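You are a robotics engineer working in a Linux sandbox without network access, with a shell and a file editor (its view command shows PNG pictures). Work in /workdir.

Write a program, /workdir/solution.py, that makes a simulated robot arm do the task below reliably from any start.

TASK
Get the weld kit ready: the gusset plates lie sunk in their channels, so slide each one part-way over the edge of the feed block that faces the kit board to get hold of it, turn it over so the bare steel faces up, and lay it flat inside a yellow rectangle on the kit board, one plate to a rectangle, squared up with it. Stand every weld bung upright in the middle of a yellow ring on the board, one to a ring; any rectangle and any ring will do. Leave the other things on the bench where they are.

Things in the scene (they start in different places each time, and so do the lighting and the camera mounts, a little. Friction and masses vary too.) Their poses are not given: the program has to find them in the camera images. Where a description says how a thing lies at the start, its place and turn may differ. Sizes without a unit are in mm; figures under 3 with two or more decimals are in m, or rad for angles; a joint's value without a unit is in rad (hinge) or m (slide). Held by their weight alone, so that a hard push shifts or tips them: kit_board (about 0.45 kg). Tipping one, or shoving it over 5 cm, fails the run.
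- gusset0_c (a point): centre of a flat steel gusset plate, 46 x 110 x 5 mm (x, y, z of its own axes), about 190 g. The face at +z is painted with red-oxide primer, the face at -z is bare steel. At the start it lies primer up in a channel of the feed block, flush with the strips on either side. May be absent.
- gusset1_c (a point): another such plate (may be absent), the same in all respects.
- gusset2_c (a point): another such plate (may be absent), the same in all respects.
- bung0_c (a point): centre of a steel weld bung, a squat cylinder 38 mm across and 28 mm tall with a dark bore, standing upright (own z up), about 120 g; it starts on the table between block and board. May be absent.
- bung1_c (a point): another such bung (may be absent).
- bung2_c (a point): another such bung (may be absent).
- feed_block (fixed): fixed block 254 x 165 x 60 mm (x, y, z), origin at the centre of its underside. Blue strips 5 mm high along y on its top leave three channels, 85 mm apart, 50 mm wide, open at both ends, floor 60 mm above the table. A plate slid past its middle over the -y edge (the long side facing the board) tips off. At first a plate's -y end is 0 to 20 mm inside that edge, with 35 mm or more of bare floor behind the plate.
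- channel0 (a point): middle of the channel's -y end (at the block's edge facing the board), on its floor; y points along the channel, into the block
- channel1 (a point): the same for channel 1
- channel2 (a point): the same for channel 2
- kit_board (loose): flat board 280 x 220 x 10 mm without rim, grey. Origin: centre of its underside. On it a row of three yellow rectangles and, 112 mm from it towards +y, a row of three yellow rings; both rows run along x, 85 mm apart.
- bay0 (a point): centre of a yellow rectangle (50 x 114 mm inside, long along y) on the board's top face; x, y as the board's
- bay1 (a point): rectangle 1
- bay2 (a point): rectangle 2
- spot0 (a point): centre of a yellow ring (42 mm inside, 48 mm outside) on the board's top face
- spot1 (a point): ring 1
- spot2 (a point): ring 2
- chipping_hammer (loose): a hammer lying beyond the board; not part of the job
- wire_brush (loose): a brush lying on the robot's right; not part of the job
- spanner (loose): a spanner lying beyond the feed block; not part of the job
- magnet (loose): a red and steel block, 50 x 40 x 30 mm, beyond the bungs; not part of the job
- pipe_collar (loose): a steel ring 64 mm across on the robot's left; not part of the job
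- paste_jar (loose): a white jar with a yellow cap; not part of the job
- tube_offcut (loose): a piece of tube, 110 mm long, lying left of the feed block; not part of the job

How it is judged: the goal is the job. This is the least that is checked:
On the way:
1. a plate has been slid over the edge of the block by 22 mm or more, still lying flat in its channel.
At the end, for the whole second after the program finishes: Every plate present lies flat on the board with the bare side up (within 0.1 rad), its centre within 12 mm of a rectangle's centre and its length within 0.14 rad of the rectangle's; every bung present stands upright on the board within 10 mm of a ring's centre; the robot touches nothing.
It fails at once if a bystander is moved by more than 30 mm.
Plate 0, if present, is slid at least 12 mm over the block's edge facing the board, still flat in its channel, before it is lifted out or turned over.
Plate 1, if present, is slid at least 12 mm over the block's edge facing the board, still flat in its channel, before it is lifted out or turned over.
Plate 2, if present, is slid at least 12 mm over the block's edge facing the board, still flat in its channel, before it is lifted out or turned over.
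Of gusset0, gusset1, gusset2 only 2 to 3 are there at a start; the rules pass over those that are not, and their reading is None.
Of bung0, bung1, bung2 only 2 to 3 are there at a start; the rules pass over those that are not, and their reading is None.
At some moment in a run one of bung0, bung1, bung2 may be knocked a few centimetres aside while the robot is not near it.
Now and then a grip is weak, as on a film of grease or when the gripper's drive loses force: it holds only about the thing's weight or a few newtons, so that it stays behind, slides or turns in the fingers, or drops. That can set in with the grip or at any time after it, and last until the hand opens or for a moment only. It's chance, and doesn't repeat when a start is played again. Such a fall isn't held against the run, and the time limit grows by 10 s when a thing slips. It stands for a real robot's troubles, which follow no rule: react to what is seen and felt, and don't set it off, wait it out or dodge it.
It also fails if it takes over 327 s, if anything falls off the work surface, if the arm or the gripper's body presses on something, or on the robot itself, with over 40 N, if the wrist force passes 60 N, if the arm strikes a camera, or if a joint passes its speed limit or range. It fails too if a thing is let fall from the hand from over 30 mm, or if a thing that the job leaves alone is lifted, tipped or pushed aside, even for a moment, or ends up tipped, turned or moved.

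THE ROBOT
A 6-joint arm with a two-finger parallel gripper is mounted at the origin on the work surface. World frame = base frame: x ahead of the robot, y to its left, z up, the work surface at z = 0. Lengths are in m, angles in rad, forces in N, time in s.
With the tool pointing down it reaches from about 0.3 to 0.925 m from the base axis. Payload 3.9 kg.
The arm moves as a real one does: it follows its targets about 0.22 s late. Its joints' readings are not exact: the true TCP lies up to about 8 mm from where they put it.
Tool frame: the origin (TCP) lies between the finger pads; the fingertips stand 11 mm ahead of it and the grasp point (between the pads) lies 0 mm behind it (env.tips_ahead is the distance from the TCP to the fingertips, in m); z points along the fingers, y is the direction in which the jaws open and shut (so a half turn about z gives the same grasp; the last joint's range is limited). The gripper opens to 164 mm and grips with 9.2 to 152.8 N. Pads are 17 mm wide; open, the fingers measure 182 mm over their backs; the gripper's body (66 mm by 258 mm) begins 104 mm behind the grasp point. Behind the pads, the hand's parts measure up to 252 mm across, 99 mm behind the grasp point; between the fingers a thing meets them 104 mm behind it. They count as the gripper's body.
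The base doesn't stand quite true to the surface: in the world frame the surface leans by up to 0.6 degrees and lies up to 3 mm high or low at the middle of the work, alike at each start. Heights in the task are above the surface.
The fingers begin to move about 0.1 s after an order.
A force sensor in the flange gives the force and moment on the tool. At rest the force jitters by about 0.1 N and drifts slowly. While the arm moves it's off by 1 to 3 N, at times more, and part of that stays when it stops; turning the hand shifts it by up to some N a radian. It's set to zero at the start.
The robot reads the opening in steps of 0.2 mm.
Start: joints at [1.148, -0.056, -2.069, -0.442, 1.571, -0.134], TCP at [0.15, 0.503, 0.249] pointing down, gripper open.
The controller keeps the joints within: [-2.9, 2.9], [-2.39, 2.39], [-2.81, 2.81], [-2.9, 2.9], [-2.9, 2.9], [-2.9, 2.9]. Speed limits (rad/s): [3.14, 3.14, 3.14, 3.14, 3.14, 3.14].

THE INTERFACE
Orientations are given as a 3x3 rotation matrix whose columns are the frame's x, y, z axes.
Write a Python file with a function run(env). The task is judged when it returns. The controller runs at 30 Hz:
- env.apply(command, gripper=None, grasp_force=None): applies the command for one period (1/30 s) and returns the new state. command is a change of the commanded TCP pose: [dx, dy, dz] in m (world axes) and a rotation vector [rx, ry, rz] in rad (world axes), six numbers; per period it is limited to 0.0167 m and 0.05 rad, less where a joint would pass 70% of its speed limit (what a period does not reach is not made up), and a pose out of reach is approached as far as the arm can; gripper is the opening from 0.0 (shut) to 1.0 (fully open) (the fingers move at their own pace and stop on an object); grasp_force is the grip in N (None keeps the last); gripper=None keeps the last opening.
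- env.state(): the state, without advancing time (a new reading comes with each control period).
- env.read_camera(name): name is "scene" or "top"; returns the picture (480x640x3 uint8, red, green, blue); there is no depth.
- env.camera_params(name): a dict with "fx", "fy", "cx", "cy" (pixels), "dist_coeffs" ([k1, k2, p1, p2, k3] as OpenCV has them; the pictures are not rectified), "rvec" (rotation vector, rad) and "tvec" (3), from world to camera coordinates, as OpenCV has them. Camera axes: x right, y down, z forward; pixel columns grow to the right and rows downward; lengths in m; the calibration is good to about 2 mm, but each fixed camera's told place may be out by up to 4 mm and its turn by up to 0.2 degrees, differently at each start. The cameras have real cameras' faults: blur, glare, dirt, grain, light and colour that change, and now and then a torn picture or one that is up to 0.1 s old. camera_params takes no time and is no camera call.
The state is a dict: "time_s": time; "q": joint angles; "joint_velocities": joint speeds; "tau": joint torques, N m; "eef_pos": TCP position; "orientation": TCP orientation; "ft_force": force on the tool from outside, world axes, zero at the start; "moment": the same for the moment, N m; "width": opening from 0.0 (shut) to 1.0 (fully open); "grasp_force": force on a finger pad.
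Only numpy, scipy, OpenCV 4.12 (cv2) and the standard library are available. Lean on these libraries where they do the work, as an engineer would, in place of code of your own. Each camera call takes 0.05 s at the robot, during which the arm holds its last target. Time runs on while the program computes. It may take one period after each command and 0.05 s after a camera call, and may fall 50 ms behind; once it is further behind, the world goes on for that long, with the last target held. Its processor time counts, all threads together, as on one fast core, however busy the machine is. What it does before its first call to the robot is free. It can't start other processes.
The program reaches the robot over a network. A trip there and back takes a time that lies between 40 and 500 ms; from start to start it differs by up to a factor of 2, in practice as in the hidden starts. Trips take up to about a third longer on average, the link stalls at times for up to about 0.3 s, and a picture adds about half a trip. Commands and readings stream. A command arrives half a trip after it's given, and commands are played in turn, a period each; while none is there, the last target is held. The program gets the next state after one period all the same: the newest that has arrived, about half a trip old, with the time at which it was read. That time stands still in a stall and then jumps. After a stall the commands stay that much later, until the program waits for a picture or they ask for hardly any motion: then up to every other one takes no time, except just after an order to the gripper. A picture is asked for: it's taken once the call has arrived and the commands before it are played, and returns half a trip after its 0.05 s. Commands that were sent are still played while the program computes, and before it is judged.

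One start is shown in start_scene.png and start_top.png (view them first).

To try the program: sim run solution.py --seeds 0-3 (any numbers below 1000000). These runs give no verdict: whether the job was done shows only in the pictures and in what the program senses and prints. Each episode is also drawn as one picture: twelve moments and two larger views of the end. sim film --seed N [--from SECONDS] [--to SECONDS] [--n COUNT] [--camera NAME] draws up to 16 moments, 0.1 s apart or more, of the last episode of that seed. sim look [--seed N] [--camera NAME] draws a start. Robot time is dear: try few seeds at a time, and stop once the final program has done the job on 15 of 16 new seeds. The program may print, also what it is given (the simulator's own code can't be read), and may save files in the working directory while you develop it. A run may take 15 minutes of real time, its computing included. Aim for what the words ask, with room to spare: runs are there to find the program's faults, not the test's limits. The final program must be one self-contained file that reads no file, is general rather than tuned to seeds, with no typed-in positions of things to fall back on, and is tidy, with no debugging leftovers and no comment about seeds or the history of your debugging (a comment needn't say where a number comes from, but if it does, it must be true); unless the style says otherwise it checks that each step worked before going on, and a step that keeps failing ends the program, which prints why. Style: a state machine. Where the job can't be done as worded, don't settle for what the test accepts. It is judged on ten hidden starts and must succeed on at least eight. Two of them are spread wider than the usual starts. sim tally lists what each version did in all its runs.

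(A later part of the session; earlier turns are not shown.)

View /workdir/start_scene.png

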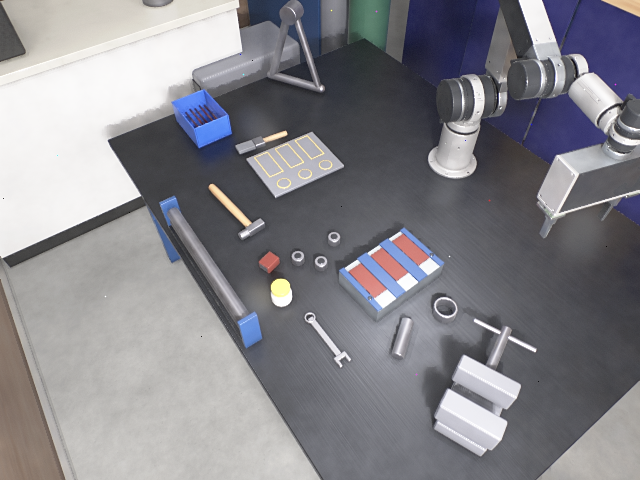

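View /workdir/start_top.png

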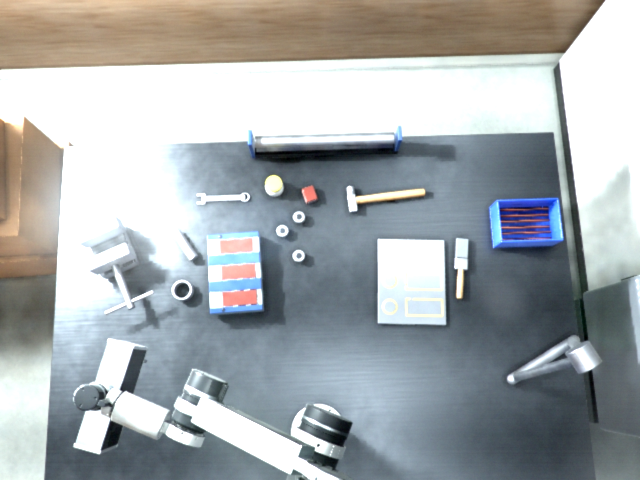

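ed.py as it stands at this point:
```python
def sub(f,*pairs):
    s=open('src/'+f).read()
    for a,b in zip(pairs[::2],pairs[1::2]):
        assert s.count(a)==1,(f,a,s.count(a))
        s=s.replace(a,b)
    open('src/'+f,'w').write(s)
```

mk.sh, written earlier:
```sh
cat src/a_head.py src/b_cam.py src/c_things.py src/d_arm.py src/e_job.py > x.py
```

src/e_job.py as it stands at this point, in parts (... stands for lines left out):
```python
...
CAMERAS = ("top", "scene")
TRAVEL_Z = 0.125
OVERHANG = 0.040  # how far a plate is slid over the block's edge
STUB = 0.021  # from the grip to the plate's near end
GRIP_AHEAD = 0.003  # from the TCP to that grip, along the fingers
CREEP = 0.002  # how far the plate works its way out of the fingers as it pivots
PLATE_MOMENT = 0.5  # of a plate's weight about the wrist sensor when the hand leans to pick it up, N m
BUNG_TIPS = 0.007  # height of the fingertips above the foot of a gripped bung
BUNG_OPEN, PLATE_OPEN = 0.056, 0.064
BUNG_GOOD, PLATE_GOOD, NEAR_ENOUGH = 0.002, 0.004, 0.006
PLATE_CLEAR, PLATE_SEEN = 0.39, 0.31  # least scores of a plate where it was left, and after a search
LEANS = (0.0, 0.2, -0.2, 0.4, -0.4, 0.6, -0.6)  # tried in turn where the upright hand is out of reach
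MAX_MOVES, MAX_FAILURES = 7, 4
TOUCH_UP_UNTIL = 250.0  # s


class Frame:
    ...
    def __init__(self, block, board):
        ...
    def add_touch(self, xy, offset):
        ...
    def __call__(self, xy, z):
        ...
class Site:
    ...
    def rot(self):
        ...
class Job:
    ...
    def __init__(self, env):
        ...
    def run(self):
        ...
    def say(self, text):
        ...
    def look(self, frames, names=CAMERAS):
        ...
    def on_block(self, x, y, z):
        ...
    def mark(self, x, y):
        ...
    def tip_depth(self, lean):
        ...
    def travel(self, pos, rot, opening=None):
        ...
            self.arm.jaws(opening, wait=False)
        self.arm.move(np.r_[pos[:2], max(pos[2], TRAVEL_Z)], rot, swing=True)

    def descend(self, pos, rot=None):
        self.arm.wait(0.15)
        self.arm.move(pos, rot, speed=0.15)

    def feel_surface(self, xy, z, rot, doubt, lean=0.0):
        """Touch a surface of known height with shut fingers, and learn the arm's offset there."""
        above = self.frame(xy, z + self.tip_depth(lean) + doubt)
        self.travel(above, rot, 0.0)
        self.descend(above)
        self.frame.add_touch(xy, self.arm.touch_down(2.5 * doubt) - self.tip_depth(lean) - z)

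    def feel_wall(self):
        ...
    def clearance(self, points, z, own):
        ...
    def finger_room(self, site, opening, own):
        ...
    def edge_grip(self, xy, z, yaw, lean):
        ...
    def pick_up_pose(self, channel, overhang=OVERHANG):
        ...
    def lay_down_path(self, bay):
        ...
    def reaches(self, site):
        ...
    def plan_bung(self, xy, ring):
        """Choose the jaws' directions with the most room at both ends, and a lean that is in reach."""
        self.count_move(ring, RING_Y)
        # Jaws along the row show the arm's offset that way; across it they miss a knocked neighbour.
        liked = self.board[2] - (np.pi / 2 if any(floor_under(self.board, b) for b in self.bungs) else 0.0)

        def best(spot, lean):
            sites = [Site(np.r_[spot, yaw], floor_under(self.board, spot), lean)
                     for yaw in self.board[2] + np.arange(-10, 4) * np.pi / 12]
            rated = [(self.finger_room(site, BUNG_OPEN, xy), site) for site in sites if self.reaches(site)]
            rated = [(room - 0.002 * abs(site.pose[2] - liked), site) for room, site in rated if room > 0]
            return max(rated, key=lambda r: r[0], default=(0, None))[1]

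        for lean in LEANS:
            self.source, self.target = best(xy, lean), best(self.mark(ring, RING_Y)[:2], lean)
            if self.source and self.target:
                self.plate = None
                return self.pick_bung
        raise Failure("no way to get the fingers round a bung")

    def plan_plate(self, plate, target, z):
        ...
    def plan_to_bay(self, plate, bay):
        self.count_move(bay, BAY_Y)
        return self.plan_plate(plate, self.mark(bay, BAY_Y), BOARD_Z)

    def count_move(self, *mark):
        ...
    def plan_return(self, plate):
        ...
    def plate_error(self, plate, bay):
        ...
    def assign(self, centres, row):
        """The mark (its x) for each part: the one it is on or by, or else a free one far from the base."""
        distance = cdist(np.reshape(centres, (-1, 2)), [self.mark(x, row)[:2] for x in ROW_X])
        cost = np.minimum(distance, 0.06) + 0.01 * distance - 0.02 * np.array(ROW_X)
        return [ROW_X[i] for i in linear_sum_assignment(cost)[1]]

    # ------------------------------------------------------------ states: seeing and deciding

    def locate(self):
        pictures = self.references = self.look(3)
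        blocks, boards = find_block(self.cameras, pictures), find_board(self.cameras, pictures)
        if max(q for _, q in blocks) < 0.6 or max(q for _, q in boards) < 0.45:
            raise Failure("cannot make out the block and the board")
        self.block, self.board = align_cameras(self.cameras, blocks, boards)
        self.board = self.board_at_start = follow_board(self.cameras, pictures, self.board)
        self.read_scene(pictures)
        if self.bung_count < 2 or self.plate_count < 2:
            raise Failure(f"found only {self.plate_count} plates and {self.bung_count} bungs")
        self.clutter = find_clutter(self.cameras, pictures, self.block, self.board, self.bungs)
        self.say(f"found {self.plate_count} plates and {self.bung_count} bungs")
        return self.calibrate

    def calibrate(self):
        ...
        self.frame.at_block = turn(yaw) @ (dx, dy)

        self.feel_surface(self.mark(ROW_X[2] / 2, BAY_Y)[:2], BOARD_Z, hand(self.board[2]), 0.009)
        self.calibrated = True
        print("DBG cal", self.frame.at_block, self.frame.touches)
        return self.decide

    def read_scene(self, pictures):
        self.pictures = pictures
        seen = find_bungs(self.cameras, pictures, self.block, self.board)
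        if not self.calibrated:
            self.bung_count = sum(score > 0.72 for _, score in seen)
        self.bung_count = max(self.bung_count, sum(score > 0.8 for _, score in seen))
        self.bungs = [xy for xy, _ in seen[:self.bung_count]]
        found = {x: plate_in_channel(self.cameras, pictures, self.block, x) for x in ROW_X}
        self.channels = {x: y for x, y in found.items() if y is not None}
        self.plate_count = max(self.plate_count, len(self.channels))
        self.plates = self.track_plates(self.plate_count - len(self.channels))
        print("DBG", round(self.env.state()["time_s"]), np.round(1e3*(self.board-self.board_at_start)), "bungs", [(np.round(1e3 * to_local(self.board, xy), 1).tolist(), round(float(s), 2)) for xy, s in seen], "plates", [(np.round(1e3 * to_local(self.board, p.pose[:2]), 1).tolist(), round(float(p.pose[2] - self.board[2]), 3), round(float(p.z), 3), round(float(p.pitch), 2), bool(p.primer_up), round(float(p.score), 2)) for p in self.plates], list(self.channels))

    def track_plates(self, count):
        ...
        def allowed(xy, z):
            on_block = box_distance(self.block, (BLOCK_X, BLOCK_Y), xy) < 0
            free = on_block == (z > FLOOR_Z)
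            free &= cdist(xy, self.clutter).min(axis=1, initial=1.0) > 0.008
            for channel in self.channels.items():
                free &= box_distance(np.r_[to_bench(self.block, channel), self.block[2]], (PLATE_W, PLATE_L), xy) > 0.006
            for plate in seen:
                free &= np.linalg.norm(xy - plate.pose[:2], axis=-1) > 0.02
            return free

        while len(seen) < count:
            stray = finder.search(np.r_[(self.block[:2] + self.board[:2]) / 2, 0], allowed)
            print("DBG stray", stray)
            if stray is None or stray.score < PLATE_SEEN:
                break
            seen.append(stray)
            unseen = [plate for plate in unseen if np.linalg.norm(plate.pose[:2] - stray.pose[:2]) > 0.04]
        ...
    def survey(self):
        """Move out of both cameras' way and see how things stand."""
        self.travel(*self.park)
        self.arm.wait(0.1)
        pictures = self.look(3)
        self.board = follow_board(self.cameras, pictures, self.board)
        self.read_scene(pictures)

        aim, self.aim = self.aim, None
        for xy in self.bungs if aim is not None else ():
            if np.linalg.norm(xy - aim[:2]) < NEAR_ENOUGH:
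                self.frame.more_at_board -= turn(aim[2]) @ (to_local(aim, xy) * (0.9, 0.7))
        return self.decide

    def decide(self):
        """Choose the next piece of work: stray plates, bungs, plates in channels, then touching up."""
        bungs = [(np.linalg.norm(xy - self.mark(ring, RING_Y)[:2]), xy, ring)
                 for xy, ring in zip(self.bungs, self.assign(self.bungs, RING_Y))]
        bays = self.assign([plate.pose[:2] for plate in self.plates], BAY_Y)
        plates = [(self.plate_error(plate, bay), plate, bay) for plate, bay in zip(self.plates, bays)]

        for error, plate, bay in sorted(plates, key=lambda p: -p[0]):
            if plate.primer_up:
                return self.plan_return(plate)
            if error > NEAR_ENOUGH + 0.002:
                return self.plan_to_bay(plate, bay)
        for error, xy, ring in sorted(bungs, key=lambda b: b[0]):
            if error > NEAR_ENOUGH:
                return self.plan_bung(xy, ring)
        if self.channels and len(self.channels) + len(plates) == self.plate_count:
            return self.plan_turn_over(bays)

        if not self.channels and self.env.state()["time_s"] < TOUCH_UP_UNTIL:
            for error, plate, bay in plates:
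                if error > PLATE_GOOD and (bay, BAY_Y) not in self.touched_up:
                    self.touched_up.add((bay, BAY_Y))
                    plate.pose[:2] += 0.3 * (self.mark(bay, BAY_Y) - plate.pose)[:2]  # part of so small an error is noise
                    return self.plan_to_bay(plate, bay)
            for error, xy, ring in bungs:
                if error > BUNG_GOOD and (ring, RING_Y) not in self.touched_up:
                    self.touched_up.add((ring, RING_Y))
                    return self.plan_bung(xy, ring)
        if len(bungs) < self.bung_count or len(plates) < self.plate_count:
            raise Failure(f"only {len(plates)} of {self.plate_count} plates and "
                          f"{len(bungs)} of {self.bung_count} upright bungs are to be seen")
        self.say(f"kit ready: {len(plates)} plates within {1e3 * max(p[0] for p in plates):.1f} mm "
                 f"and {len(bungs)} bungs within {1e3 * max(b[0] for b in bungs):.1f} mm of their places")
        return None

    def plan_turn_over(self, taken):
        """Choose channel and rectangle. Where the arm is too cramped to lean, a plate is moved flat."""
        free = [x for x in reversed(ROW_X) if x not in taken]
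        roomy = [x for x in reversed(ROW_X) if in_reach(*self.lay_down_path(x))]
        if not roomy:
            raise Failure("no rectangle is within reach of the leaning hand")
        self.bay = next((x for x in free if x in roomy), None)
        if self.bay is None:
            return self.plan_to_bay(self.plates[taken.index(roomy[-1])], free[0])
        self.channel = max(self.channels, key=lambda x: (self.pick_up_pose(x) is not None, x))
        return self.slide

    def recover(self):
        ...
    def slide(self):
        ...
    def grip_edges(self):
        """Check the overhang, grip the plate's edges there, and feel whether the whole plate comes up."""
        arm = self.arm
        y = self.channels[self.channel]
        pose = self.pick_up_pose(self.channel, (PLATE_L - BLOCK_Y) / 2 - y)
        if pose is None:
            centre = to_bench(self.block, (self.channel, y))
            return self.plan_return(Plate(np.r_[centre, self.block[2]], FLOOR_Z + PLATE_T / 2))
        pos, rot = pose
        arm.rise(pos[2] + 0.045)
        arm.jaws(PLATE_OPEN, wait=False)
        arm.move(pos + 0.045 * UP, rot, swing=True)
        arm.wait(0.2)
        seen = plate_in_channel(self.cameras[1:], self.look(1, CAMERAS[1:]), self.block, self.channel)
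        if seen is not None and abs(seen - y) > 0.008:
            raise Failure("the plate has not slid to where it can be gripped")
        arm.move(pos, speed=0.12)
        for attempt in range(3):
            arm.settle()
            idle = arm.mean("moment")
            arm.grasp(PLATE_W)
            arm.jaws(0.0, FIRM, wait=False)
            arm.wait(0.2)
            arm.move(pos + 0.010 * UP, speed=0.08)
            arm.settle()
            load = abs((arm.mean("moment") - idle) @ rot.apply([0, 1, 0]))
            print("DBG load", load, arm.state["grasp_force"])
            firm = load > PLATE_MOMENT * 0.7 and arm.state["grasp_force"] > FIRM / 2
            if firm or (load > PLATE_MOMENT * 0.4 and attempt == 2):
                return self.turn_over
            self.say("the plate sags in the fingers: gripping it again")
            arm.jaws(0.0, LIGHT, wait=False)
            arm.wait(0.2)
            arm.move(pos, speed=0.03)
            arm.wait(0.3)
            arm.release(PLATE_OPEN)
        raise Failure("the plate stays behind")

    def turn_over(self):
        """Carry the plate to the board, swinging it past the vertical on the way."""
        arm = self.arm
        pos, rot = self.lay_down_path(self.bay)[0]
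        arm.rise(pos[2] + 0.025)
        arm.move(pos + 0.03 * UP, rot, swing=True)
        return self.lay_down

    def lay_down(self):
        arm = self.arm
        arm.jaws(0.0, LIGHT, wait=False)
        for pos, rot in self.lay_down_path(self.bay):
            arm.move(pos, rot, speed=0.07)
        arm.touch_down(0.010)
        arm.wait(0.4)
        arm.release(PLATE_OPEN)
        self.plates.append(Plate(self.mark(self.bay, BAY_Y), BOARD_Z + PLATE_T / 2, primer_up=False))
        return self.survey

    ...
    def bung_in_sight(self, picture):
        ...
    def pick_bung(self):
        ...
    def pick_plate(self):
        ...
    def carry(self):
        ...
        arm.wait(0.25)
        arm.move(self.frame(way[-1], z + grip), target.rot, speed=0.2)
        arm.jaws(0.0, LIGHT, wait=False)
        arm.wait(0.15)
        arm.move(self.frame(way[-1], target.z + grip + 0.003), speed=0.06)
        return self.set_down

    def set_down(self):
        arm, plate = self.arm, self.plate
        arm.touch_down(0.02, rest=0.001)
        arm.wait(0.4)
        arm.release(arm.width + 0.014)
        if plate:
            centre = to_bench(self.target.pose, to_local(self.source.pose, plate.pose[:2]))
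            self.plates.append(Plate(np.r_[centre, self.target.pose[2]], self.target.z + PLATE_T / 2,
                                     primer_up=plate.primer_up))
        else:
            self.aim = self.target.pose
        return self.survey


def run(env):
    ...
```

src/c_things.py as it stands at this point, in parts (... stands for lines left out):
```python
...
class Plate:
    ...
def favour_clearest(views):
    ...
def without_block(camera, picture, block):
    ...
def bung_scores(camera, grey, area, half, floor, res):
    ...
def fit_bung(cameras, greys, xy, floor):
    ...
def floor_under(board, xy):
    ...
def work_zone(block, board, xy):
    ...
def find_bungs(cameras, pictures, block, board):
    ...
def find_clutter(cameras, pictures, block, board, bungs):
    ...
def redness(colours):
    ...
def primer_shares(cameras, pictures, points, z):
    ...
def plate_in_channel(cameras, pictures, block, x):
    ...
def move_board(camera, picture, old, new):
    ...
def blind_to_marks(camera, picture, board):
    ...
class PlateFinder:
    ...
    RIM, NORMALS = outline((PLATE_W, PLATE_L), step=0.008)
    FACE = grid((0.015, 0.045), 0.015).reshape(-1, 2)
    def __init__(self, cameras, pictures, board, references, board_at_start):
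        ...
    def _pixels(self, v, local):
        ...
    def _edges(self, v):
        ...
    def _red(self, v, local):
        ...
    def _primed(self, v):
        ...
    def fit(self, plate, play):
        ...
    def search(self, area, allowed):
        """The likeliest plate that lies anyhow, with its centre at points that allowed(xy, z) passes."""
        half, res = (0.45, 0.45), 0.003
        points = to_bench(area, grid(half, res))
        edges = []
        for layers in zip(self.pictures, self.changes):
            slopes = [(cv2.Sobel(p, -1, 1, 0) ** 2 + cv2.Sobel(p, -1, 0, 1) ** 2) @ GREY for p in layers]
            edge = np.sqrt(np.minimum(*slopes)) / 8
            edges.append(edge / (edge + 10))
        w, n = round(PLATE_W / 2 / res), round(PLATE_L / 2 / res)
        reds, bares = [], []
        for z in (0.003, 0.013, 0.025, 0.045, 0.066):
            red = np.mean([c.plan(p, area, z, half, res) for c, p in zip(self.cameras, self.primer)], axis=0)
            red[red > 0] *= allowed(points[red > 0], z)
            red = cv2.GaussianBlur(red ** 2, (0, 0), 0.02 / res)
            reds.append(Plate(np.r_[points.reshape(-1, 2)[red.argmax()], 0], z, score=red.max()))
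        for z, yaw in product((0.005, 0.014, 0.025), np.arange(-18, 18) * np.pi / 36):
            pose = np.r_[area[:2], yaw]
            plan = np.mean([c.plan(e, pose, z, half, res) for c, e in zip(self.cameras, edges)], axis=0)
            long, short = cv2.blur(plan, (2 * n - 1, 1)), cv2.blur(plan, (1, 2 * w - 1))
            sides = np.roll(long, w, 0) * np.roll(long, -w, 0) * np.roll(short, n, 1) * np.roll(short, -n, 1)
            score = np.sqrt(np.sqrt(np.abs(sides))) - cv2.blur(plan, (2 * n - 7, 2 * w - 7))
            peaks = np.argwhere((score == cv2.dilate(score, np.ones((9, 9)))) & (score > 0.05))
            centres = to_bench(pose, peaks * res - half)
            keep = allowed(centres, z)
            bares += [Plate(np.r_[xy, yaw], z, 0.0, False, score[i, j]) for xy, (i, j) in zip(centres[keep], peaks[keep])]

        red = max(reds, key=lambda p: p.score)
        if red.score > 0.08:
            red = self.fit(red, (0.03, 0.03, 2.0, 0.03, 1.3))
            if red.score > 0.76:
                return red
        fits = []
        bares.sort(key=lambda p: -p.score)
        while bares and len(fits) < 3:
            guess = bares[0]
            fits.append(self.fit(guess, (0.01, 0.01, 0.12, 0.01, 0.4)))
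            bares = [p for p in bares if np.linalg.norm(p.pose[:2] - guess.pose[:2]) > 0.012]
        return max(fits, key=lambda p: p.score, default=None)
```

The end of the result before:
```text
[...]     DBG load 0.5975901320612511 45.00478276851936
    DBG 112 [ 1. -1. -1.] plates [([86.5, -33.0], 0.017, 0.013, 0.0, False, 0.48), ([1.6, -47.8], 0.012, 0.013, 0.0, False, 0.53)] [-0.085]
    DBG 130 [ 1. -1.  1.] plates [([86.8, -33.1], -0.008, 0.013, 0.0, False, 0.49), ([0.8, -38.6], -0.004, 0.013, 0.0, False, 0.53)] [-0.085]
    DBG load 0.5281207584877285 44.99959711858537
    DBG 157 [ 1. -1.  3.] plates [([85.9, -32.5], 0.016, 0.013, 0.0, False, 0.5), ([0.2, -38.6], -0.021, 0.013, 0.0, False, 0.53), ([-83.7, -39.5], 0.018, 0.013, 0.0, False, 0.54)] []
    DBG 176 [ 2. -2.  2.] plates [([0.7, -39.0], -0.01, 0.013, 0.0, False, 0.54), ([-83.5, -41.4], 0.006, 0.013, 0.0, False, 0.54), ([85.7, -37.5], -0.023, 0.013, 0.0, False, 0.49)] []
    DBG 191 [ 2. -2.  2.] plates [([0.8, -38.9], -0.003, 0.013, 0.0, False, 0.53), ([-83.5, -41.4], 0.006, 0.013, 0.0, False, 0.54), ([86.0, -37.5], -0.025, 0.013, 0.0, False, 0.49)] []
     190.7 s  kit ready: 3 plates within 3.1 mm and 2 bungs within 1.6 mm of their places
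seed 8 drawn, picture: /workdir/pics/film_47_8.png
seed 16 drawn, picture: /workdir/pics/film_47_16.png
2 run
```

```bash
cd /workdir; python3 - <<'E'
from ed import sub
sub('e_job.py','''        if not self.calibrated:
            self.bung_count = sum(score > 0.72 for _, score in seen)
        self.bung_count = max(self.bung_count, sum(score > 0.8 for _, score in seen))
''','''        sure = 0.8 if self.bung_count else 0.72  # it takes more to add a bung that was not counted at first
        self.bung_count = max(self.bung_count, sum(score > sure for _, score in seen))
''','max(self.plate_count, len(self.channels))','max(self.plate_count, len(self.channels) + sum(not p.primer_up for p in self.plates))',
'''    def locate(self):
''','''    def locate(self):
        """Find the block and the board, and count the parts."""
        self.bung_count = self.plate_count = 0
''','''    def read_scene(self, pictures):
''','''    def read_scene(self, pictures):
        """Update where the bungs and the plates are."""
''','''    def lay_down(self):
''','''    def lay_down(self):
        """Let the board pivot the plate in a light grip, and let go with the fingertips at the board."""
''','''    def set_down(self):
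''','''    def set_down(self):
        """Feel the part onto the surface and let go."""
''','''        aim, self.aim = self.aim, None
''','''        aim, self.aim = self.aim, None  # a bung just set down shows the arm's offset at the board
''','''                    plate.pose[:2] += 0.3 * (self.mark(bay, BAY_Y) - plate.pose)[:2]  # part of so small an error is noise
''','''                    # Part of so small an error is the picture's, so only most of it is made up.
                    plate.pose[:2] += 0.3 * (self.mark(bay, BAY_Y) - plate.pose)[:2]
''','BUNG_GOOD, PLATE_GOOD, NEAR_ENOUGH = 0.002, 0.004, 0.006','BUNG_GOOD, PLATE_GOOD = 0.002, 0.004  # a part further off its place is touched up once, at the end\nBUNG_NEAR, PLATE_NEAR = 0.005, 0.007  # a part further off is not yet in its place',
'error > NEAR_ENOUGH + 0.002','error > PLATE_NEAR','error > NEAR_ENOUGH:','error > BUNG_NEAR:','< NEAR_ENOUGH:','< 0.006:',
'''rot, doubt, lean=0.0):''','rot, doubt):','z + self.tip_depth(lean) + doubt','z + self.tips + doubt','- self.tip_depth(lean) - z','- self.tips - z',
'''        self.say(f"kit ready''','''        self.say(f"kit ready''','''            self.say("the plate sags''','''            self.say("the plate sags''',
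'''            seen.append(stray)
''','''            self.say(f"searched for a plate and found it {'primer' if stray.primer_up else 'bare side'} up")
            seen.append(stray)
''','''        self.count_move(ring, RING_Y)
''','''        self.count_move(ring, RING_Y)
        self.say(f"moving a bung {1e3 * np.linalg.norm(xy - self.mark(ring, RING_Y)[:2]):.0f} mm to its ring")
''','''        self.count_move(bay, BAY_Y)
''','''        self.count_move(bay, BAY_Y)
        self.say(f"moving a plate {1e3 * self.plate_error(plate, bay):.0f} mm to its rectangle")
''','''        return self.slide
''','''        self.say("turning a plate over")
        return self.slide
''')
sub('c_things.py','''            bares += [Plate(np.r_[xy, yaw], z, 0.0, False, score[i, j]) for xy, (i, j) in zip(centres[keep], peaks[keep])]
''','''            for xy, (i, j) in zip(centres[keep], peaks[keep]):
                bares.append(Plate(np.r_[xy, yaw], z, primer_up=False, score=score[i, j]))
''')
E
sh mk.sh; grep -v '"DBG' x.py > solution.py; awk 'length>120{print FILENAME": "FNR}' solution.py; wc -l solution.py; sed -n '/- the job/,$p' solution.py
```

```bash
cd /workdir; sim run solution.py --seeds 2000-2007 | tee f1.txt
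```

```text
solution.py: 956
1196 solution.py
# ---------------------------------------------------------------- the job

CAMERAS = ("top", "scene")
TRAVEL_Z = 0.125
OVERHANG = 0.040  # how far a plate is slid over the block's edge
STUB = 0.021  # from the grip to the plate's near end
GRIP_AHEAD = 0.003  # from the TCP to that grip, along the fingers
CREEP = 0.002  # how far the plate works its way out of the fingers as it pivots
PLATE_MOMENT = 0.5  # of a plate's weight about the wrist sensor when the hand leans to pick it up, N m
BUNG_TIPS = 0.007  # height of the fingertips above the foot of a gripped bung
BUNG_OPEN, PLATE_OPEN = 0.056, 0.064
BUNG_GOOD, PLATE_GOOD = 0.002, 0.004  # a part further off its place is touched up once, at the end
BUNG_NEAR, PLATE_NEAR = 0.005, 0.007  # a part further off is not yet in its place
PLATE_CLEAR, PLATE_SEEN = 0.39, 0.31  # least scores of a plate where it was left, and after a search
LEANS = (0.0, 0.2, -0.2, 0.4, -0.4, 0.6, -0.6)  # tried in turn where the upright hand is out of reach
MAX_MOVES, MAX_FAILURES = 7, 4
TOUCH_UP_UNTIL = 250.0  # s


class Frame:
    """Bench to arm coordinates: an offset that varies linearly over the work."""

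    def __init__(self, block, board):
        self.block, self.board = block[:2], board[:2]
        self.at_block, self.more_at_board = np.zeros(2), np.zeros(2)
        self.touches = []
        self.plane = np.zeros(3)

    def add_touch(self, xy, offset):
        """Refit the plane of height offsets to all touches, preferring a small slope."""
        self.touches.append(np.r_[xy - self.block, 1.0, offset])
        rows = np.vstack(self.touches + [0.04 * np.eye(2, 4)])
        self.plane = np.linalg.lstsq(rows[:, :3], rows[:, 3])[0]

    def __call__(self, xy, z):
        span = self.board - self.block
        share = np.clip((xy - self.block) @ span / (span @ span), 0, 1)
        return np.r_[xy + self.at_block + share * self.more_at_board, z + self.plane @ np.r_[xy - self.block, 1]]


@dataclass
class Site:
    """Where a part is gripped from above, or set down."""
    pose: np.ndarray  # of the hand
    z: float  # of the part's underside
    lean: float

    @property
    def rot(self):
        return hand(self.pose[2], self.lean)


class Job:
    """The state machine. Each state is a method that returns the next one, or None at the end."""

    def __init__(self, env):
        self.env, self.arm, self.tips = env, Arm(env), env.tips_ahead
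        self.park = (self.arm.pos, self.arm.rot)
        self.cameras = [Camera(env.camera_params(name)) for name in CAMERAS]
        self.references = self.pictures = None  # of the start, and the latest
        self.block = self.board = self.board_at_start = self.frame = self.clutter = None
        self.calibrated = False
        self.bung_count = self.plate_count = 0
        self.bungs = []  # centres
        self.channels = {}  # x of a channel: y of the plate in it
        self.plates = []  # the plates outside the channels
        self.channel = self.bay = None  # of the plate being turned over
        self.source = self.target = self.plate = None  # of the part being moved from above
        self.aim = None  # where a bung has just been set down
        self.moves, self.failures, self.touched_up = Counter(), Counter(), set()

    def run(self):
        state = self.locate
        while state:
            try:
                following = state()
                self.failures[state] = 0
            except Failure as failure:
                self.failures[state] += 1
                self.say(f"{state.__name__} failed: {failure}")
                if self.failures[state] >= MAX_FAILURES:
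                    self.say(f"giving up: {state.__name__} keeps failing")
                    return
                following = self.recover
            state = following

    # ------------------------------------------------------------ helpers

    def say(self, text):
        print(f"{self.env.state()['time_s']:6.1f} s  {text}")

    def look(self, frames, names=CAMERAS):
        shots = [[self.env.read_camera(name) for name in names] for _ in range(frames)]
        return [self.cameras[CAMERAS.index(name)].develop(series) for name, series in zip(names, zip(*shots))]

    def on_block(self, x, y, z):
        return self.frame(to_bench(self.block, (x, y)), z)

    def mark(self, x, y):
        return np.r_[to_bench(self.board, (x, y)), self.board[2]]

    def tip_depth(self, lean):
        """How far the lowest edge of the fingertips lies below the TCP."""
        return self.tips * np.cos(lean) + PAD_W / 2 * abs(np.sin(lean))

    def travel(self, pos, rot, opening=None):
        """Go up clear of everything, and over to above pos."""
        self.arm.rise(TRAVEL_Z)
        if opening is not None:
            self.arm.jaws(opening, wait=False)
        self.arm.move(np.r_[pos[:2], max(pos[2], TRAVEL_Z)], rot, swing=True)

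    def descend(self, pos, rot=None):
        self.arm.wait(0.15)
        self.arm.move(pos, rot, speed=0.15)

    def feel_surface(self, xy, z, rot, doubt):
        """Touch a surface of known height with shut fingers, and learn the arm's offset there."""
        above = self.frame(xy, z + self.tips + doubt)
        self.travel(above, rot, 0.0)
        self.descend(above)
        self.frame.add_touch(xy, self.arm.touch_down(2.5 * doubt) - self.tips - z)

    def feel_wall(self):
        """Open the jaws until a finger's back meets the block; returns that point in the block's axes."""
        arm = self.arm
        arm.settle()
        idle = arm.mean("ft_force", 3)
        arm.jaws(0.09)
        axis = arm.rot.apply([0, 1, 0])
        push = (idle - arm.state["ft_force"]) @ axis
        if abs(push) < 6.0 and abs(arm.width + 2 * FINGER_T - CHANNEL_W) > 0.002:
            raise Failure("felt no wall of the block")
        side = np.copysign(1, push)
        contact = arm.state["eef_pos"] + side * axis * (arm.width / 2 + FINGER_T)
        arm.jaws(0.0)
        return to_local(self.block, contact[:2]), side

    def clearance(self, points, z, own):
        """Distance from points to the nearest thing that rises above z, but for the part centred at own."""
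        gaps = [np.linalg.norm(points - b, axis=1) - BUNG_R for b in self.bungs if np.linalg.norm(b - own) > 0.001]
        gaps += [box_distance(p.pose, (PLATE_W, PLATE_L), points) for p in self.plates
                 if np.linalg.norm(p.pose[:2] - own) > 0.001 and p.z + abs(p.pitch) * PLATE_L / 2 > z]
        gaps.append(cdist(points, self.clutter).min(axis=1, initial=1.0))
        if z < FLOOR_Z + 0.002:
            gaps.append(box_distance(self.block, (BLOCK_X, BLOCK_Y), points))
        rim = box_distance(self.board, (BOARD_X, BOARD_Y), points)
        if z < BOARD_Z and rim.max() > 0:
            gaps.append(np.maximum(rim, 0.001))  # the board's rim is a hindrance, but low enough to reach over
        return np.min(gaps)

    def finger_room(self, site, opening, own):
        tips = np.vstack([CORNERS * (opening / 2 + t, PAD_W / 2) for t in (0, FINGER_T)])
        return min(self.clearance(to_bench(site.pose, tips), site.z, own), 0.015)

    def edge_grip(self, xy, z, yaw, lean):
        """The hand's pose that has the grip on a plate's edges at a bench point."""
        rot = hand(yaw, lean)
        return self.frame(xy, z) - rot.apply([0, 0, GRIP_AHEAD]), rot

    def pick_up_pose(self, channel, overhang=OVERHANG):
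        xy = to_bench(self.block, (channel, -BLOCK_Y / 2 - overhang + STUB))
        poses = (self.edge_grip(xy, FLOOR_Z + PLATE_T / 2, self.block[2], lean) for lean in (1.08, 1.16, 1.0))
        return next((pose for pose in poses if in_reach(pose)), None)

    def lay_down_path(self, bay):
        """A shallow glide that drags the plate's free end onto the board, then straight down."""
        span = PLATE_L - STUB + CREEP
        steps = ((0.005, 0.115, 0.85), (0.060, 0.084, 0.8), (span, 0.060, 0.68), (span, 0.014, 0.45))
        return [self.edge_grip(to_bench(self.board, (bay, BAY_Y - PLATE_L / 2 + y)), BOARD_Z + z, self.board[2], -lean)
                for y, z, lean in steps]

    def reaches(self, site):
        return in_reach(*[(self.frame(site.pose[:2], z), site.rot) for z in (site.z + self.tips, TRAVEL_Z)])

    # ------------------------------------------------------------ planning

    def plan_bung(self, xy, ring):
        """Choose the jaws' directions with the most room at both ends, and a lean that is in reach."""
        self.count_move(ring, RING_Y)
        self.say(f"moving a bung {1e3 * np.linalg.norm(xy - self.mark(ring, RING_Y)[:2]):.0f} mm to its ring")
        # Jaws along the row show the arm's offset that way; across it they miss a knocked neighbour.
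        liked = self.board[2] - (np.pi / 2 if any(floor_under(self.board, b) for b in self.bungs) else 0.0)

        def best(spot, lean):
            sites = [Site(np.r_[spot, yaw], floor_under(self.board, spot), lean)
                     for yaw in self.board[2] + np.arange(-10, 4) * np.pi / 12]
            rated = [(self.finger_room(site, BUNG_OPEN, xy), site) for site in sites if self.reaches(site)]
            rated = [(room - 0.002 * abs(site.pose[2] - liked), site) for room, site in rated if room > 0]
            return max(rated, key=lambda r: r[0], default=(0, None))[1]

        for lean in LEANS:
            self.source, self.target = best(xy, lean), best(self.mark(ring, RING_Y)[:2], lean)
            if self.source and self.target:
                self.plate = None
                return self.pick_bung
        raise Failure("no way to get the fingers round a bung")

    def plan_plate(self, plate, target, z):
        """Plan to move a plate the way up that it lies, gripped as near its middle as there is room."""
        for lean in LEANS:
            options = []
            for shift, a, b in product((0.0, 0.018, -0.018, 0.035, -0.035), (0, -np.pi), (0, -np.pi)):
                here, there = np.r_[plate.pose[:2], wrap(plate.pose[2], np.pi) + a], target + (0, 0, b)
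                pitch = plate.pitch * np.cos(here[2] - plate.pose[2])
                source = Site(np.r_[to_bench(here, (0, shift * np.cos(pitch))), here[2]],
                              plate.z - PLATE_T / 2 + shift * np.sin(pitch), lean + 0.7 * pitch)
                goal = Site(np.r_[to_bench(there, (0, shift)), there[2]], z, lean)
                room = self.finger_room(source, PLATE_OPEN, plate.pose[:2])
                if room > 0 and self.reaches(source) and self.reaches(goal):
                    cost = 20 * abs(shift) - 150 * room + abs(there[2] - here[2]) + 0.3 * abs(there[2])
                    options.append((cost, source, goal))
            if options:
                _, self.source, self.target = min(options, key=lambda option: option[0])
                self.plate = plate
                return self.pick_plate
        raise Failure("no way to get the fingers round a plate")

    def plan_to_bay(self, plate, bay):
        self.count_move(bay, BAY_Y)
        self.say(f"moving a plate {1e3 * self.plate_error(plate, bay):.0f} mm to its rectangle")
        return self.plan_plate(plate, self.mark(bay, BAY_Y), BOARD_Z)

    def count_move(self, *mark):
        self.moves[mark] += 1
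        if self.moves[mark] > MAX_MOVES:
            raise Failure("a part will not go into its place")

    def plan_return(self, plate):
        """Plan to put a plate, primer up, into an empty channel from which it can be turned over."""
        empty = [x for x in ROW_X if x not in self.channels and self.pick_up_pose(x)]
        if not empty:
            raise Failure("no empty channel within reach")
        centre = to_bench(self.block, (min(empty, key=abs), (PLATE_L - BLOCK_Y) / 2))
        return self.plan_plate(plate, np.r_[centre, self.block[2]], FLOOR_Z + PLATE_T)

    def plate_error(self, plate, bay):
        """How far the plate's worst edge is from its place in the rectangle."""
        dx, dy = np.abs(to_local(self.mark(bay, BAY_Y), plate.pose[:2]))
        skew = abs(wrap(plate.pose[2] - self.board[2], np.pi))
        return max(dx + skew * PLATE_L / 2, dy + skew * PLATE_W / 2)

    def assign(self, centres, row):
        """The mark (its x) for each part: the one it is on or by, or else a free one far from the base."""
        distance = cdist(np.reshape(centres, (-1, 2)), [self.mark(x, row)[:2] for x in ROW_X])
        cost = np.minimum(distance, 0.06) + 0.01 * distance - 0.02 * np.array(ROW_X)
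        return [ROW_X[i] for i in linear_sum_assignment(cost)[1]]

    # ------------------------------------------------------------ states: seeing and deciding

    def locate(self):
        """Find the block and the board, and count the parts."""
        self.bung_count = self.plate_count = 0
        pictures = self.references = self.look(3)
        blocks, boards = find_block(self.cameras, pictures), find_board(self.cameras, pictures)
        if max(q for _, q in blocks) < 0.6 or max(q for _, q in boards) < 0.45:
            raise Failure("cannot make out the block and the board")
        self.block, self.board = align_cameras(self.cameras, blocks, boards)
        self.board = self.board_at_start = follow_board(self.cameras, pictures, self.board)
        self.read_scene(pictures)
        if self.bung_count < 2 or self.plate_count < 2:
            raise Failure(f"found only {self.plate_count} plates and {self.bung_count} bungs")
        self.clutter = find_clutter(self.cameras, pictures, self.block, self.board, self.bungs)
        self.say(f"found {self.plate_count} plates and {self.bung_count} bungs")
        return self.calibrate

    def calibrate(self):
        """Feel a channel's floor and wall, the block's front and the board's top."""
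        self.frame = Frame(self.block, self.board)
        yaw = self.block[2]
        bare_from = {x: self.channels.get(x, -PLATE_L / 2) + PLATE_L / 2 for x in ROW_X[1:]}
        x = min(bare_from, key=bare_from.get)
        self.feel_surface(to_bench(self.block, (x, bare_from[x] + 0.026)), FLOOR_Z, hand(yaw), 0.013)
        wall, side = self.feel_wall()
        dx = wall[0] - (x + side * CHANNEL_W / 2)

        front = self.on_block(STRIPS[2][0] + dx, -BLOCK_Y / 2 - 0.03, FLOOR_Z)
        self.travel(front, hand(yaw - np.pi / 2))
        self.descend(front)
        dy = self.feel_wall()[0][1] + BLOCK_Y / 2
        if np.hypot(dx, dy) > 0.022:
            raise Failure("the block is not felt where it is seen")
        self.frame.at_block = turn(yaw) @ (dx, dy)

        self.feel_surface(self.mark(ROW_X[2] / 2, BAY_Y)[:2], BOARD_Z, hand(self.board[2]), 0.009)
        self.calibrated = True
        return self.decide

    def read_scene(self, pictures):
        """Update where the bungs and the plates are."""
        self.pictures = pictures
        seen = find_bungs(self.cameras, pictures, self.block, self.board)
        sure = 0.8 if self.bung_count else 0.72  # it takes more to add a bung that was not counted at first
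        self.bung_count = max(self.bung_count, sum(score > sure for _, score in seen))
        self.bungs = [xy for xy, _ in seen[:self.bung_count]]
        found = {x: plate_in_channel(self.cameras, pictures, self.block, x) for x in ROW_X}
        self.channels = {x: y for x, y in found.items() if y is not None}
        self.plate_count = max(self.plate_count, len(self.channels) + sum(not p.primer_up for p in self.plates))
        self.plates = self.track_plates(self.plate_count - len(self.channels))

    def track_plates(self, count):
        """The plates outside the channels: where they were left, or else wherever they are found."""
        if not count:
            return []
        finder = PlateFinder(self.cameras, self.pictures, self.board, self.references, self.board_at_start)
        left = [plate for plate in self.plates if not plate.primer_up]
        fits = [finder.fit(plate, (0.010, 0.020, 0.12, 0, 0)) for plate in left]
        seen = [fit for fit in fits if fit.score > PLATE_CLEAR and not fit.primer_up]
        unseen = [plate for plate, fit in zip(left, fits) if fit not in seen]

        def allowed(xy, z):
            on_block = box_distance(self.block, (BLOCK_X, BLOCK_Y), xy) < 0
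            free = on_block == (z > FLOOR_Z)
            free &= cdist(xy, self.clutter).min(axis=1, initial=1.0) > 0.008
            for channel in self.channels.items():
                free &= box_distance(np.r_[to_bench(self.block, channel), self.block[2]], (PLATE_W, PLATE_L), xy) > 0.006
            for plate in seen:
                free &= np.linalg.norm(xy - plate.pose[:2], axis=-1) > 0.02
            return free

        while len(seen) < count:
            stray = finder.search(np.r_[(self.block[:2] + self.board[:2]) / 2, 0], allowed)
            if stray is None or stray.score < PLATE_SEEN:
                break
            self.say(f"searched for a plate and found it {'primer' if stray.primer_up else 'bare side'} up")
            seen.append(stray)
            unseen = [plate for plate in unseen if np.linalg.norm(plate.pose[:2] - stray.pose[:2]) > 0.04]
        if unseen and len(seen) < count:
            self.say("cannot make out a plate: taking it to lie where it was left")
        return (seen + unseen)[:count]

    def survey(self):
        """Move out of both cameras' way and see how things stand."""
        self.travel(*self.park)
        self.arm.wait(0.1)
        pictures = self.look(3)
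        self.board = follow_board(self.cameras, pictures, self.board)
        self.read_scene(pictures)

        aim, self.aim = self.aim, None  # a bung just set down shows the arm's offset at the board
        for xy in self.bungs if aim is not None else ():
            if np.linalg.norm(xy - aim[:2]) < 0.006:
                self.frame.more_at_board -= turn(aim[2]) @ (to_local(aim, xy) * (0.9, 0.7))
        return self.decide

    def decide(self):
        """Choose the next piece of work: stray plates, bungs, plates in channels, then touching up."""
        bungs = [(np.linalg.norm(xy - self.mark(ring, RING_Y)[:2]), xy, ring)
                 for xy, ring in zip(self.bungs, self.assign(self.bungs, RING_Y))]
        bays = self.assign([plate.pose[:2] for plate in self.plates], BAY_Y)
        plates = [(self.plate_error(plate, bay), plate, bay) for plate, bay in zip(self.plates, bays)]

        for error, plate, bay in sorted(plates, key=lambda p: -p[0]):
            if plate.primer_up:
                return self.plan_return(plate)
            if error > PLATE_NEAR:
                return self.plan_to_bay(plate, bay)
        for error, xy, ring in sorted(bungs, key=lambda b: b[0]):
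            if error > BUNG_NEAR:
                return self.plan_bung(xy, ring)
        if self.channels and len(self.channels) + len(plates) == self.plate_count:
            return self.plan_turn_over(bays)

        if not self.channels and self.env.state()["time_s"] < TOUCH_UP_UNTIL:
            for error, plate, bay in plates:
                if error > PLATE_GOOD and (bay, BAY_Y) not in self.touched_up:
                    self.touched_up.add((bay, BAY_Y))
                    # Part of so small an error is the picture's, so only most of it is made up.
                    plate.pose[:2] += 0.3 * (self.mark(bay, BAY_Y) - plate.pose)[:2]
                    return self.plan_to_bay(plate, bay)
            for error, xy, ring in bungs:
                if error > BUNG_GOOD and (ring, RING_Y) not in self.touched_up:
                    self.touched_up.add((ring, RING_Y))
                    return self.plan_bung(xy, ring)
        if len(bungs) < self.bung_count or len(plates) < self.plate_count:
            raise Failure(f"only {len(plates)} of {self.plate_count} plates and "
                          f"{len(bungs)} of {self.bung_count} upright bungs are to be seen")
        self.say(f"kit ready: {len(plates)} plates within {1e3 * max(p[0] for p in plates):.1f} mm "
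                 f"and {len(bungs)} bungs within {1e3 * max(b[0] for b in bungs):.1f} mm of their places")
        return None

    def plan_turn_over(self, taken):
        """Choose channel and rectangle. Where the arm is too cramped to lean, a plate is moved flat."""
        free = [x for x in reversed(ROW_X) if x not in taken]
        roomy = [x for x in reversed(ROW_X) if in_reach(*self.lay_down_path(x))]
        if not roomy:
            raise Failure("no rectangle is within reach of the leaning hand")
        self.bay = next((x for x in free if x in roomy), None)
        if self.bay is None:
            return self.plan_to_bay(self.plates[taken.index(roomy[-1])], free[0])
        self.channel = max(self.channels, key=lambda x: (self.pick_up_pose(x) is not None, x))
        self.say("turning a plate over")
        return self.slide

    def recover(self):
        """Set down whatever is still held, get clear, and start again from what is seen."""
        arm = self.arm
        arm.settle()
        if arm.held:
            arm.jaws(0.0, LIGHT)
            arm.touch_down(arm.pos[2])
        if arm.state["grasp_force"] > 2.0:
            arm.release(arm.width + 0.012)
        if self.calibrated:
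            return self.survey
        return self.locate if self.clutter is None else self.calibrate

    # ------------------------------------------------------------ states: turning a plate over

    def slide(self):
        """Push the plate from behind until it stands out by OVERHANG."""
        arm, x = self.arm, self.channel
        rear, goal = self.channels[x] + PLATE_L / 2, PLATE_L - BLOCK_Y / 2 - OVERHANG
        if rear > goal + 0.004:
            start, end = rear + PAD_W / 2 + 0.008, goal + PAD_W / 2
            self.feel_surface(to_bench(self.block, (x, start)), FLOOR_Z, hand(self.block[2]), 0.004)
            arm.wait(0.2)
            arm.move(arm.pos + self.on_block(x, end, 0) - self.on_block(x, start, 0), speed=0.06)
            arm.settle()
            arm.move(self.on_block(x, end + 0.005, FLOOR_Z + 0.025))
            self.channels[x] = goal - PLATE_L / 2
        return self.grip_edges

    def grip_edges(self):
        """Check the overhang, grip the plate's edges there, and feel whether the whole plate comes up."""
        arm = self.arm
        y = self.channels[self.channel]
        pose = self.pick_up_pose(self.channel, (PLATE_L - BLOCK_Y) / 2 - y)
        if pose is None:
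            centre = to_bench(self.block, (self.channel, y))
            return self.plan_return(Plate(np.r_[centre, self.block[2]], FLOOR_Z + PLATE_T / 2))
        pos, rot = pose
        arm.rise(pos[2] + 0.045)
        arm.jaws(PLATE_OPEN, wait=False)
        arm.move(pos + 0.045 * UP, rot, swing=True)
        arm.wait(0.2)
        seen = plate_in_channel(self.cameras[1:], self.look(1, CAMERAS[1:]), self.block, self.channel)
        if seen is not None and abs(seen - y) > 0.008:
            raise Failure("the plate has not slid to where it can be gripped")
        arm.move(pos, speed=0.12)
        for attempt in range(3):
            arm.settle()
            idle = arm.mean("moment")
            arm.grasp(PLATE_W)
            arm.jaws(0.0, FIRM, wait=False)
            arm.wait(0.2)
            arm.move(pos + 0.010 * UP, speed=0.08)
            arm.settle()
            load = abs((arm.mean("moment") - idle) @ rot.apply([0, 1, 0]))
            firm = load > PLATE_MOMENT * 0.7 and arm.state["grasp_force"] > FIRM / 2
            if firm or (load > PLATE_MOMENT * 0.4 and attempt == 2):
                return self.turn_over
            self.say("the plate sags in the fingers: gripping it again")
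            arm.jaws(0.0, LIGHT, wait=False)
            arm.wait(0.2)
            arm.move(pos, speed=0.03)
            arm.wait(0.3)
            arm.release(PLATE_OPEN)
        raise Failure("the plate stays behind")

    def turn_over(self):
        """Carry the plate to the board, swinging it past the vertical on the way."""
        arm = self.arm
        pos, rot = self.lay_down_path(self.bay)[0]
        arm.rise(pos[2] + 0.025)
        arm.move(pos + 0.03 * UP, rot, swing=True)
        return self.lay_down

    def lay_down(self):
        """Let the board pivot the plate in a light grip, and let go with the fingertips at the board."""
        arm = self.arm
        arm.jaws(0.0, LIGHT, wait=False)
        for pos, rot in self.lay_down_path(self.bay):
            arm.move(pos, rot, speed=0.07)
        arm.touch_down(0.010)
        arm.wait(0.4)
        arm.release(PLATE_OPEN)
        self.plates.append(Plate(self.mark(self.bay, BAY_Y), BOARD_Z + PLATE_T / 2, primer_up=False))
        return self.survey

    # ------------------------------------------------------------ states: moving a part from above

    def bung_in_sight(self, picture):
        """Whether the scene camera, which looks in under the hand, shows the bung that is to be picked."""
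        camera, xy = self.cameras[1], self.source.pose[:2]
        seen, (score,) = fit_bung([camera], [without_block(camera, picture, self.block)], xy, self.source.z)
        return score > 0.55 and np.linalg.norm(seen - xy) < 0.0045

    def pick_bung(self):
        """Look once more from close by, as the bung may have been knocked aside, and grip it."""
        arm, site = self.arm, self.source
        by_board = box_distance(self.board, (BOARD_X, BOARD_Y), site.pose[:2]) < BUNG_OPEN / 2 + 2 * FINGER_T
        tips = max(site.z + BUNG_TIPS, BOARD_Z + 0.004 if by_board else 0.0)
        pos = self.frame(site.pose[:2], tips + self.tip_depth(site.lean))
        self.travel(pos, site.rot, BUNG_OPEN)
        arm.wait(0.3)
        # On a second try a survey has just confirmed the bung, so it is the hand that hides it.
        if self.bung_in_sight(self.pictures[1]) and not self.failures[self.pick_bung]:
            if not any(self.bung_in_sight(*self.look(1, CAMERAS[1:])) for _ in range(3)):
                raise Failure("the bung is no longer seen where it stood")
        arm.move(pos, speed=0.15)
        arm.settle()
        arm.grasp(2 * BUNG_R)
        return self.carry

    def pick_plate(self):
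        """Grip a plate across its width, the fingertips just above what it lies on."""
        arm, site = self.arm, self.source
        on_board = box_distance(self.board, (BOARD_X, BOARD_Y), site.pose[:2]) < PLATE_OPEN / 2 + 2 * FINGER_T
        tips = max(site.z, BOARD_Z if on_board else 0.0) + PLATE_T + 0.003
        above = self.frame(site.pose[:2], tips + self.tip_depth(site.lean))
        self.travel(above, site.rot, PLATE_OPEN)
        self.descend(above)
        arm.feel_down(tips - site.z + 0.009)
        arm.wait(0.3)
        arm.grasp(PLATE_W)
        self.plates = [plate for plate in self.plates if plate is not self.plate]
        return self.carry

    def carry(self):
        """Carry the part over its place, no higher than the things on the way demand."""
        arm, source, target, plate = self.arm, self.source, self.target, self.plate
        way = np.linspace(source.pose[:2], target.pose[:2], 30)
        grip = max(arm.pos[2] - self.frame(way[0], source.z)[2], self.tip_depth(target.lean) + 0.001)
        z = max(source.z, target.z) + 0.012
        if plate is None and self.clearance(way, BOARD_Z, way[0]) < 0.04:
            z = 0.05
        elif plate and np.linalg.norm((source.pose - target.pose) * (1, 1, PLATE_L / 2)) > 0.025:
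            z = max(z, 0.05) + abs(plate.pitch) * 0.03
        arm.jaws(0.0, FIRM, wait=False)
        arm.wait(0.25)
        arm.rise(self.frame(way[0], z + grip)[2], speed=0.12)
        arm.wait(0.25)
        arm.move(self.frame(way[-1], z + grip), target.rot, speed=0.2)
        arm.jaws(0.0, LIGHT, wait=False)
        arm.wait(0.15)
        arm.move(self.frame(way[-1], target.z + grip + 0.003), speed=0.06)
        return self.set_down

    def set_down(self):
        """Feel the part onto the surface and let go."""
        arm, plate = self.arm, self.plate
        arm.touch_down(0.02, rest=0.001)
        arm.wait(0.4)
        arm.release(arm.width + 0.014)
        if plate:
            centre = to_bench(self.target.pose, to_local(self.source.pose, plate.pose[:2]))
            self.plates.append(Plate(np.r_[centre, self.target.pose[2]], self.target.z + PLATE_T / 2,
                                     primer_up=plate.primer_up))
        else:
            self.aim = self.target.pose
        return self.survey


def run(env):
    Job(env).run()
```

```text
seed 2000: ran (201.93 s, 2.58 s of it while the program computed)
  peaks (forces smoothed over 0.04 s; joint_speed as a share of its limit): {'wrist_N': 30.38, 'joint_speed': 0.47}
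  printed:
       2.2 s  found 3 plates and 3 bungs
      27.4 s  moving a bung 199 mm to its ring
      43.0 s  moving a bung 217 mm to its ring
      60.0 s  moving a bung 369 mm to its ring
      77.3 s  turning a plate over
     107.4 s  turning a plate over
     137.8 s  turning a plate over
     167.8 s  moving a bung 2 mm to its ring
     184.7 s  moving a bung 3 mm to its ring
     200.5 s  kit ready: 3 plates within 3.3 mm and 3 bungs within 1.8 mm of their places
seed 2001: ran (146.77 s, 2.71 s of it while the program computed)
  peaks (forces smoothed over 0.04 s; joint_speed as a share of its limit): {'wrist_N': 30.59, 'joint_speed': 0.48}
  printed:
       1.8 s  found 2 plates and 2 bungs
      25.4 s  moving a bung 218 mm to its ring
      40.1 s  moving a bung 281 mm to its ring
      55.4 s  turning a plate over
      84.4 s  searched for a plate and found it bare side up
      84.4 s  turning a plate over
     111.9 s  moving a plate 4 mm to its rectangle
     130.5 s  moving a bung 3 mm to its ring
     145.4 s  kit ready: 2 plates within 6.5 mm and 2 bungs within 1.4 mm of their places
seed 2002: ran (198.85 s, 2.21 s of it while the program computed)
  peaks (forces smoothed over 0.04 s; joint_speed as a share of its limit): {'wrist_N': 31.03, 'joint_speed': 0.47}
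  printed:
       1.6 s  found 3 plates and 3 bungs
      25.2 s  moving a bung 124 mm to its ring
      39.6 s  moving a bung 130 mm to its ring
      54.2 s  moving a bung 186 mm to its ring
      70.2 s  turning a plate over
      97.4 s  turning a plate over
     123.8 s  turning a plate over
     150.8 s  moving a plate 4 mm to its rectangle
     168.5 s  moving a bung 3 mm to its ring
     183.0 s  moving a bung 4 mm to its ring
     197.5 s  kit ready: 3 plates within 2.4 mm and 3 bungs within 1.6 mm of their places
seed 2003: ran (174.34 s, 2.15 s of it while the program computed)
  peaks (forces smoothed over 0.04 s; joint_speed as a share of its limit): {'wrist_N': 35.4, 'joint_speed': 0.47}
  printed:
       2.1 s  found 2 plates and 3 bungs
      26.7 s  moving a bung 96 mm to its ring
      41.6 s  moving a bung 129 mm to its ring
      58.0 s  moving a bung 241 mm to its ring
      64.2 s  carry failed: the part slipped out of the fingers
      69.4 s  moving a bung 255 mm to its ring
      87.5 s  turning a plate over
     114.6 s  turning a plate over
     142.3 s  moving a bung 3 mm to its ring
     157.4 s  moving a bung 3 mm to its ring
     173.0 s  kit ready: 2 plates within 3.4 mm and 3 bungs within 1.2 mm of their places
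seed 2004: ran (150.37 s, 1.97 s of it while the program computed)
  peaks (forces smoothed over 0.04 s; joint_speed as a share of its limit): {'wrist_N': 26.71, 'joint_speed': 0.46}
  printed:
       1.9 s  found 2 plates and 3 bungs
      26.6 s  moving a bung 127 mm to its ring
      41.2 s  moving a bung 108 mm to its ring
      57.0 s  moving a bung 192 mm to its ring
      73.5 s  turning a plate over
     102.1 s  turning a plate over
     130.2 s  moving a plate 4 mm to its rectangle
     149.0 s  kit ready: 2 plates within 3.4 mm and 3 bungs within 1.8 mm of their places
seed 2005: ran (188.54 s, 4.13 s of it while the program computed)
  peaks (forces smoothed over 0.04 s; joint_speed as a share of its limit): {'wrist_N': 30.08, 'joint_speed': 0.47}
  printed:
       1.5 s  found 2 plates and 3 bungs
      24.6 s  moving a bung 111 mm to its ring
      38.4 s  moving a bung 130 mm to its ring
      54.1 s  moving a bung 256 mm to its ring
      68.7 s  turning a plate over
      96.5 s  searched for a plate and found it bare side up
      96.5 s  turning a plate over
     122.6 s  moving a plate 4 mm to its rectangle
     131.9 s  carry failed: the part slipped out of the fingers
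     137.9 s  searched for a plate and found it bare side up
     137.9 s  moving a plate 8 mm to its rectangle
     155.4 s  moving a plate 3 mm to its rectangle
     173.1 s  searched for a plate and found it bare side up
     173.1 s  moving a bung 3 mm to its ring
     187.2 s  kit ready: 2 plates within 2.0 mm and 3 bungs within 1.6 mm of their places
seed 2006: ran (184.65 s, 1.37 s of it while the program computed)
  peaks (forces smoothed over 0.04 s; joint_speed as a share of its limit): {'wrist_N': 31.2, 'joint_speed': 0.47}
  printed:
       1.5 s  found 3 plates and 2 bungs
      24.2 s  moving a bung 195 mm to its ring
      38.8 s  moving a bung 269 mm to its ring
      54.2 s  moving a bung 72 mm to its ring
      69.5 s  turning a plate over
      96.9 s  turning a plate over
     124.2 s  turning a plate over
     152.0 s  moving a bung 2 mm to its ring
     168.5 s  moving a bung 4 mm to its ring
     183.3 s  kit ready: 3 plates within 3.2 mm and 2 bungs within 1.3 mm of their places
seed 2007: ran (177.16 s, 1.53 s of it while the program computed)
  peaks (forces smoothed over 0.04 s; joint_speed as a share of its limit): {'wrist_N': 36.34, 'joint_speed': 0.47}
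  printed:
       2.1 s  found 3 plates and 2 bungs
      27.1 s  moving a bung 212 mm to its ring
      44.3 s  moving a bung 177 mm to its ring
      61.3 s  turning a plate over
      89.8 s  turning a plate over
     117.6 s  turning a plate over
     144.7 s  moving a bung 2 mm to its ring
     160.0 s  moving a bung 2 mm to its ring
     175.8 s  kit ready: 3 plates within 3.0 mm and 2 bungs within 0.9 mm of their places
seed 2000 drawn, picture: /workdir/pics/film_55_2000.png
seed 2001 drawn, picture: /workdir/pics/film_55_2001.png
seed 2002 drawn, picture: /workdir/pics/film_55_2002.png
seed 2003 drawn, picture: /workdir/pics/film_55_2003.png
seed 2004 drawn, picture: /workdir/pics/film_55_2004.png
seed 2005 drawn, picture: /workdir/pics/film_55_2005.png
seed 2006 drawn, picture: /workdir/pics/film_55_2006.png
seed 2007 drawn, picture: /workdir/pics/film_55_2007.png
8 run
```

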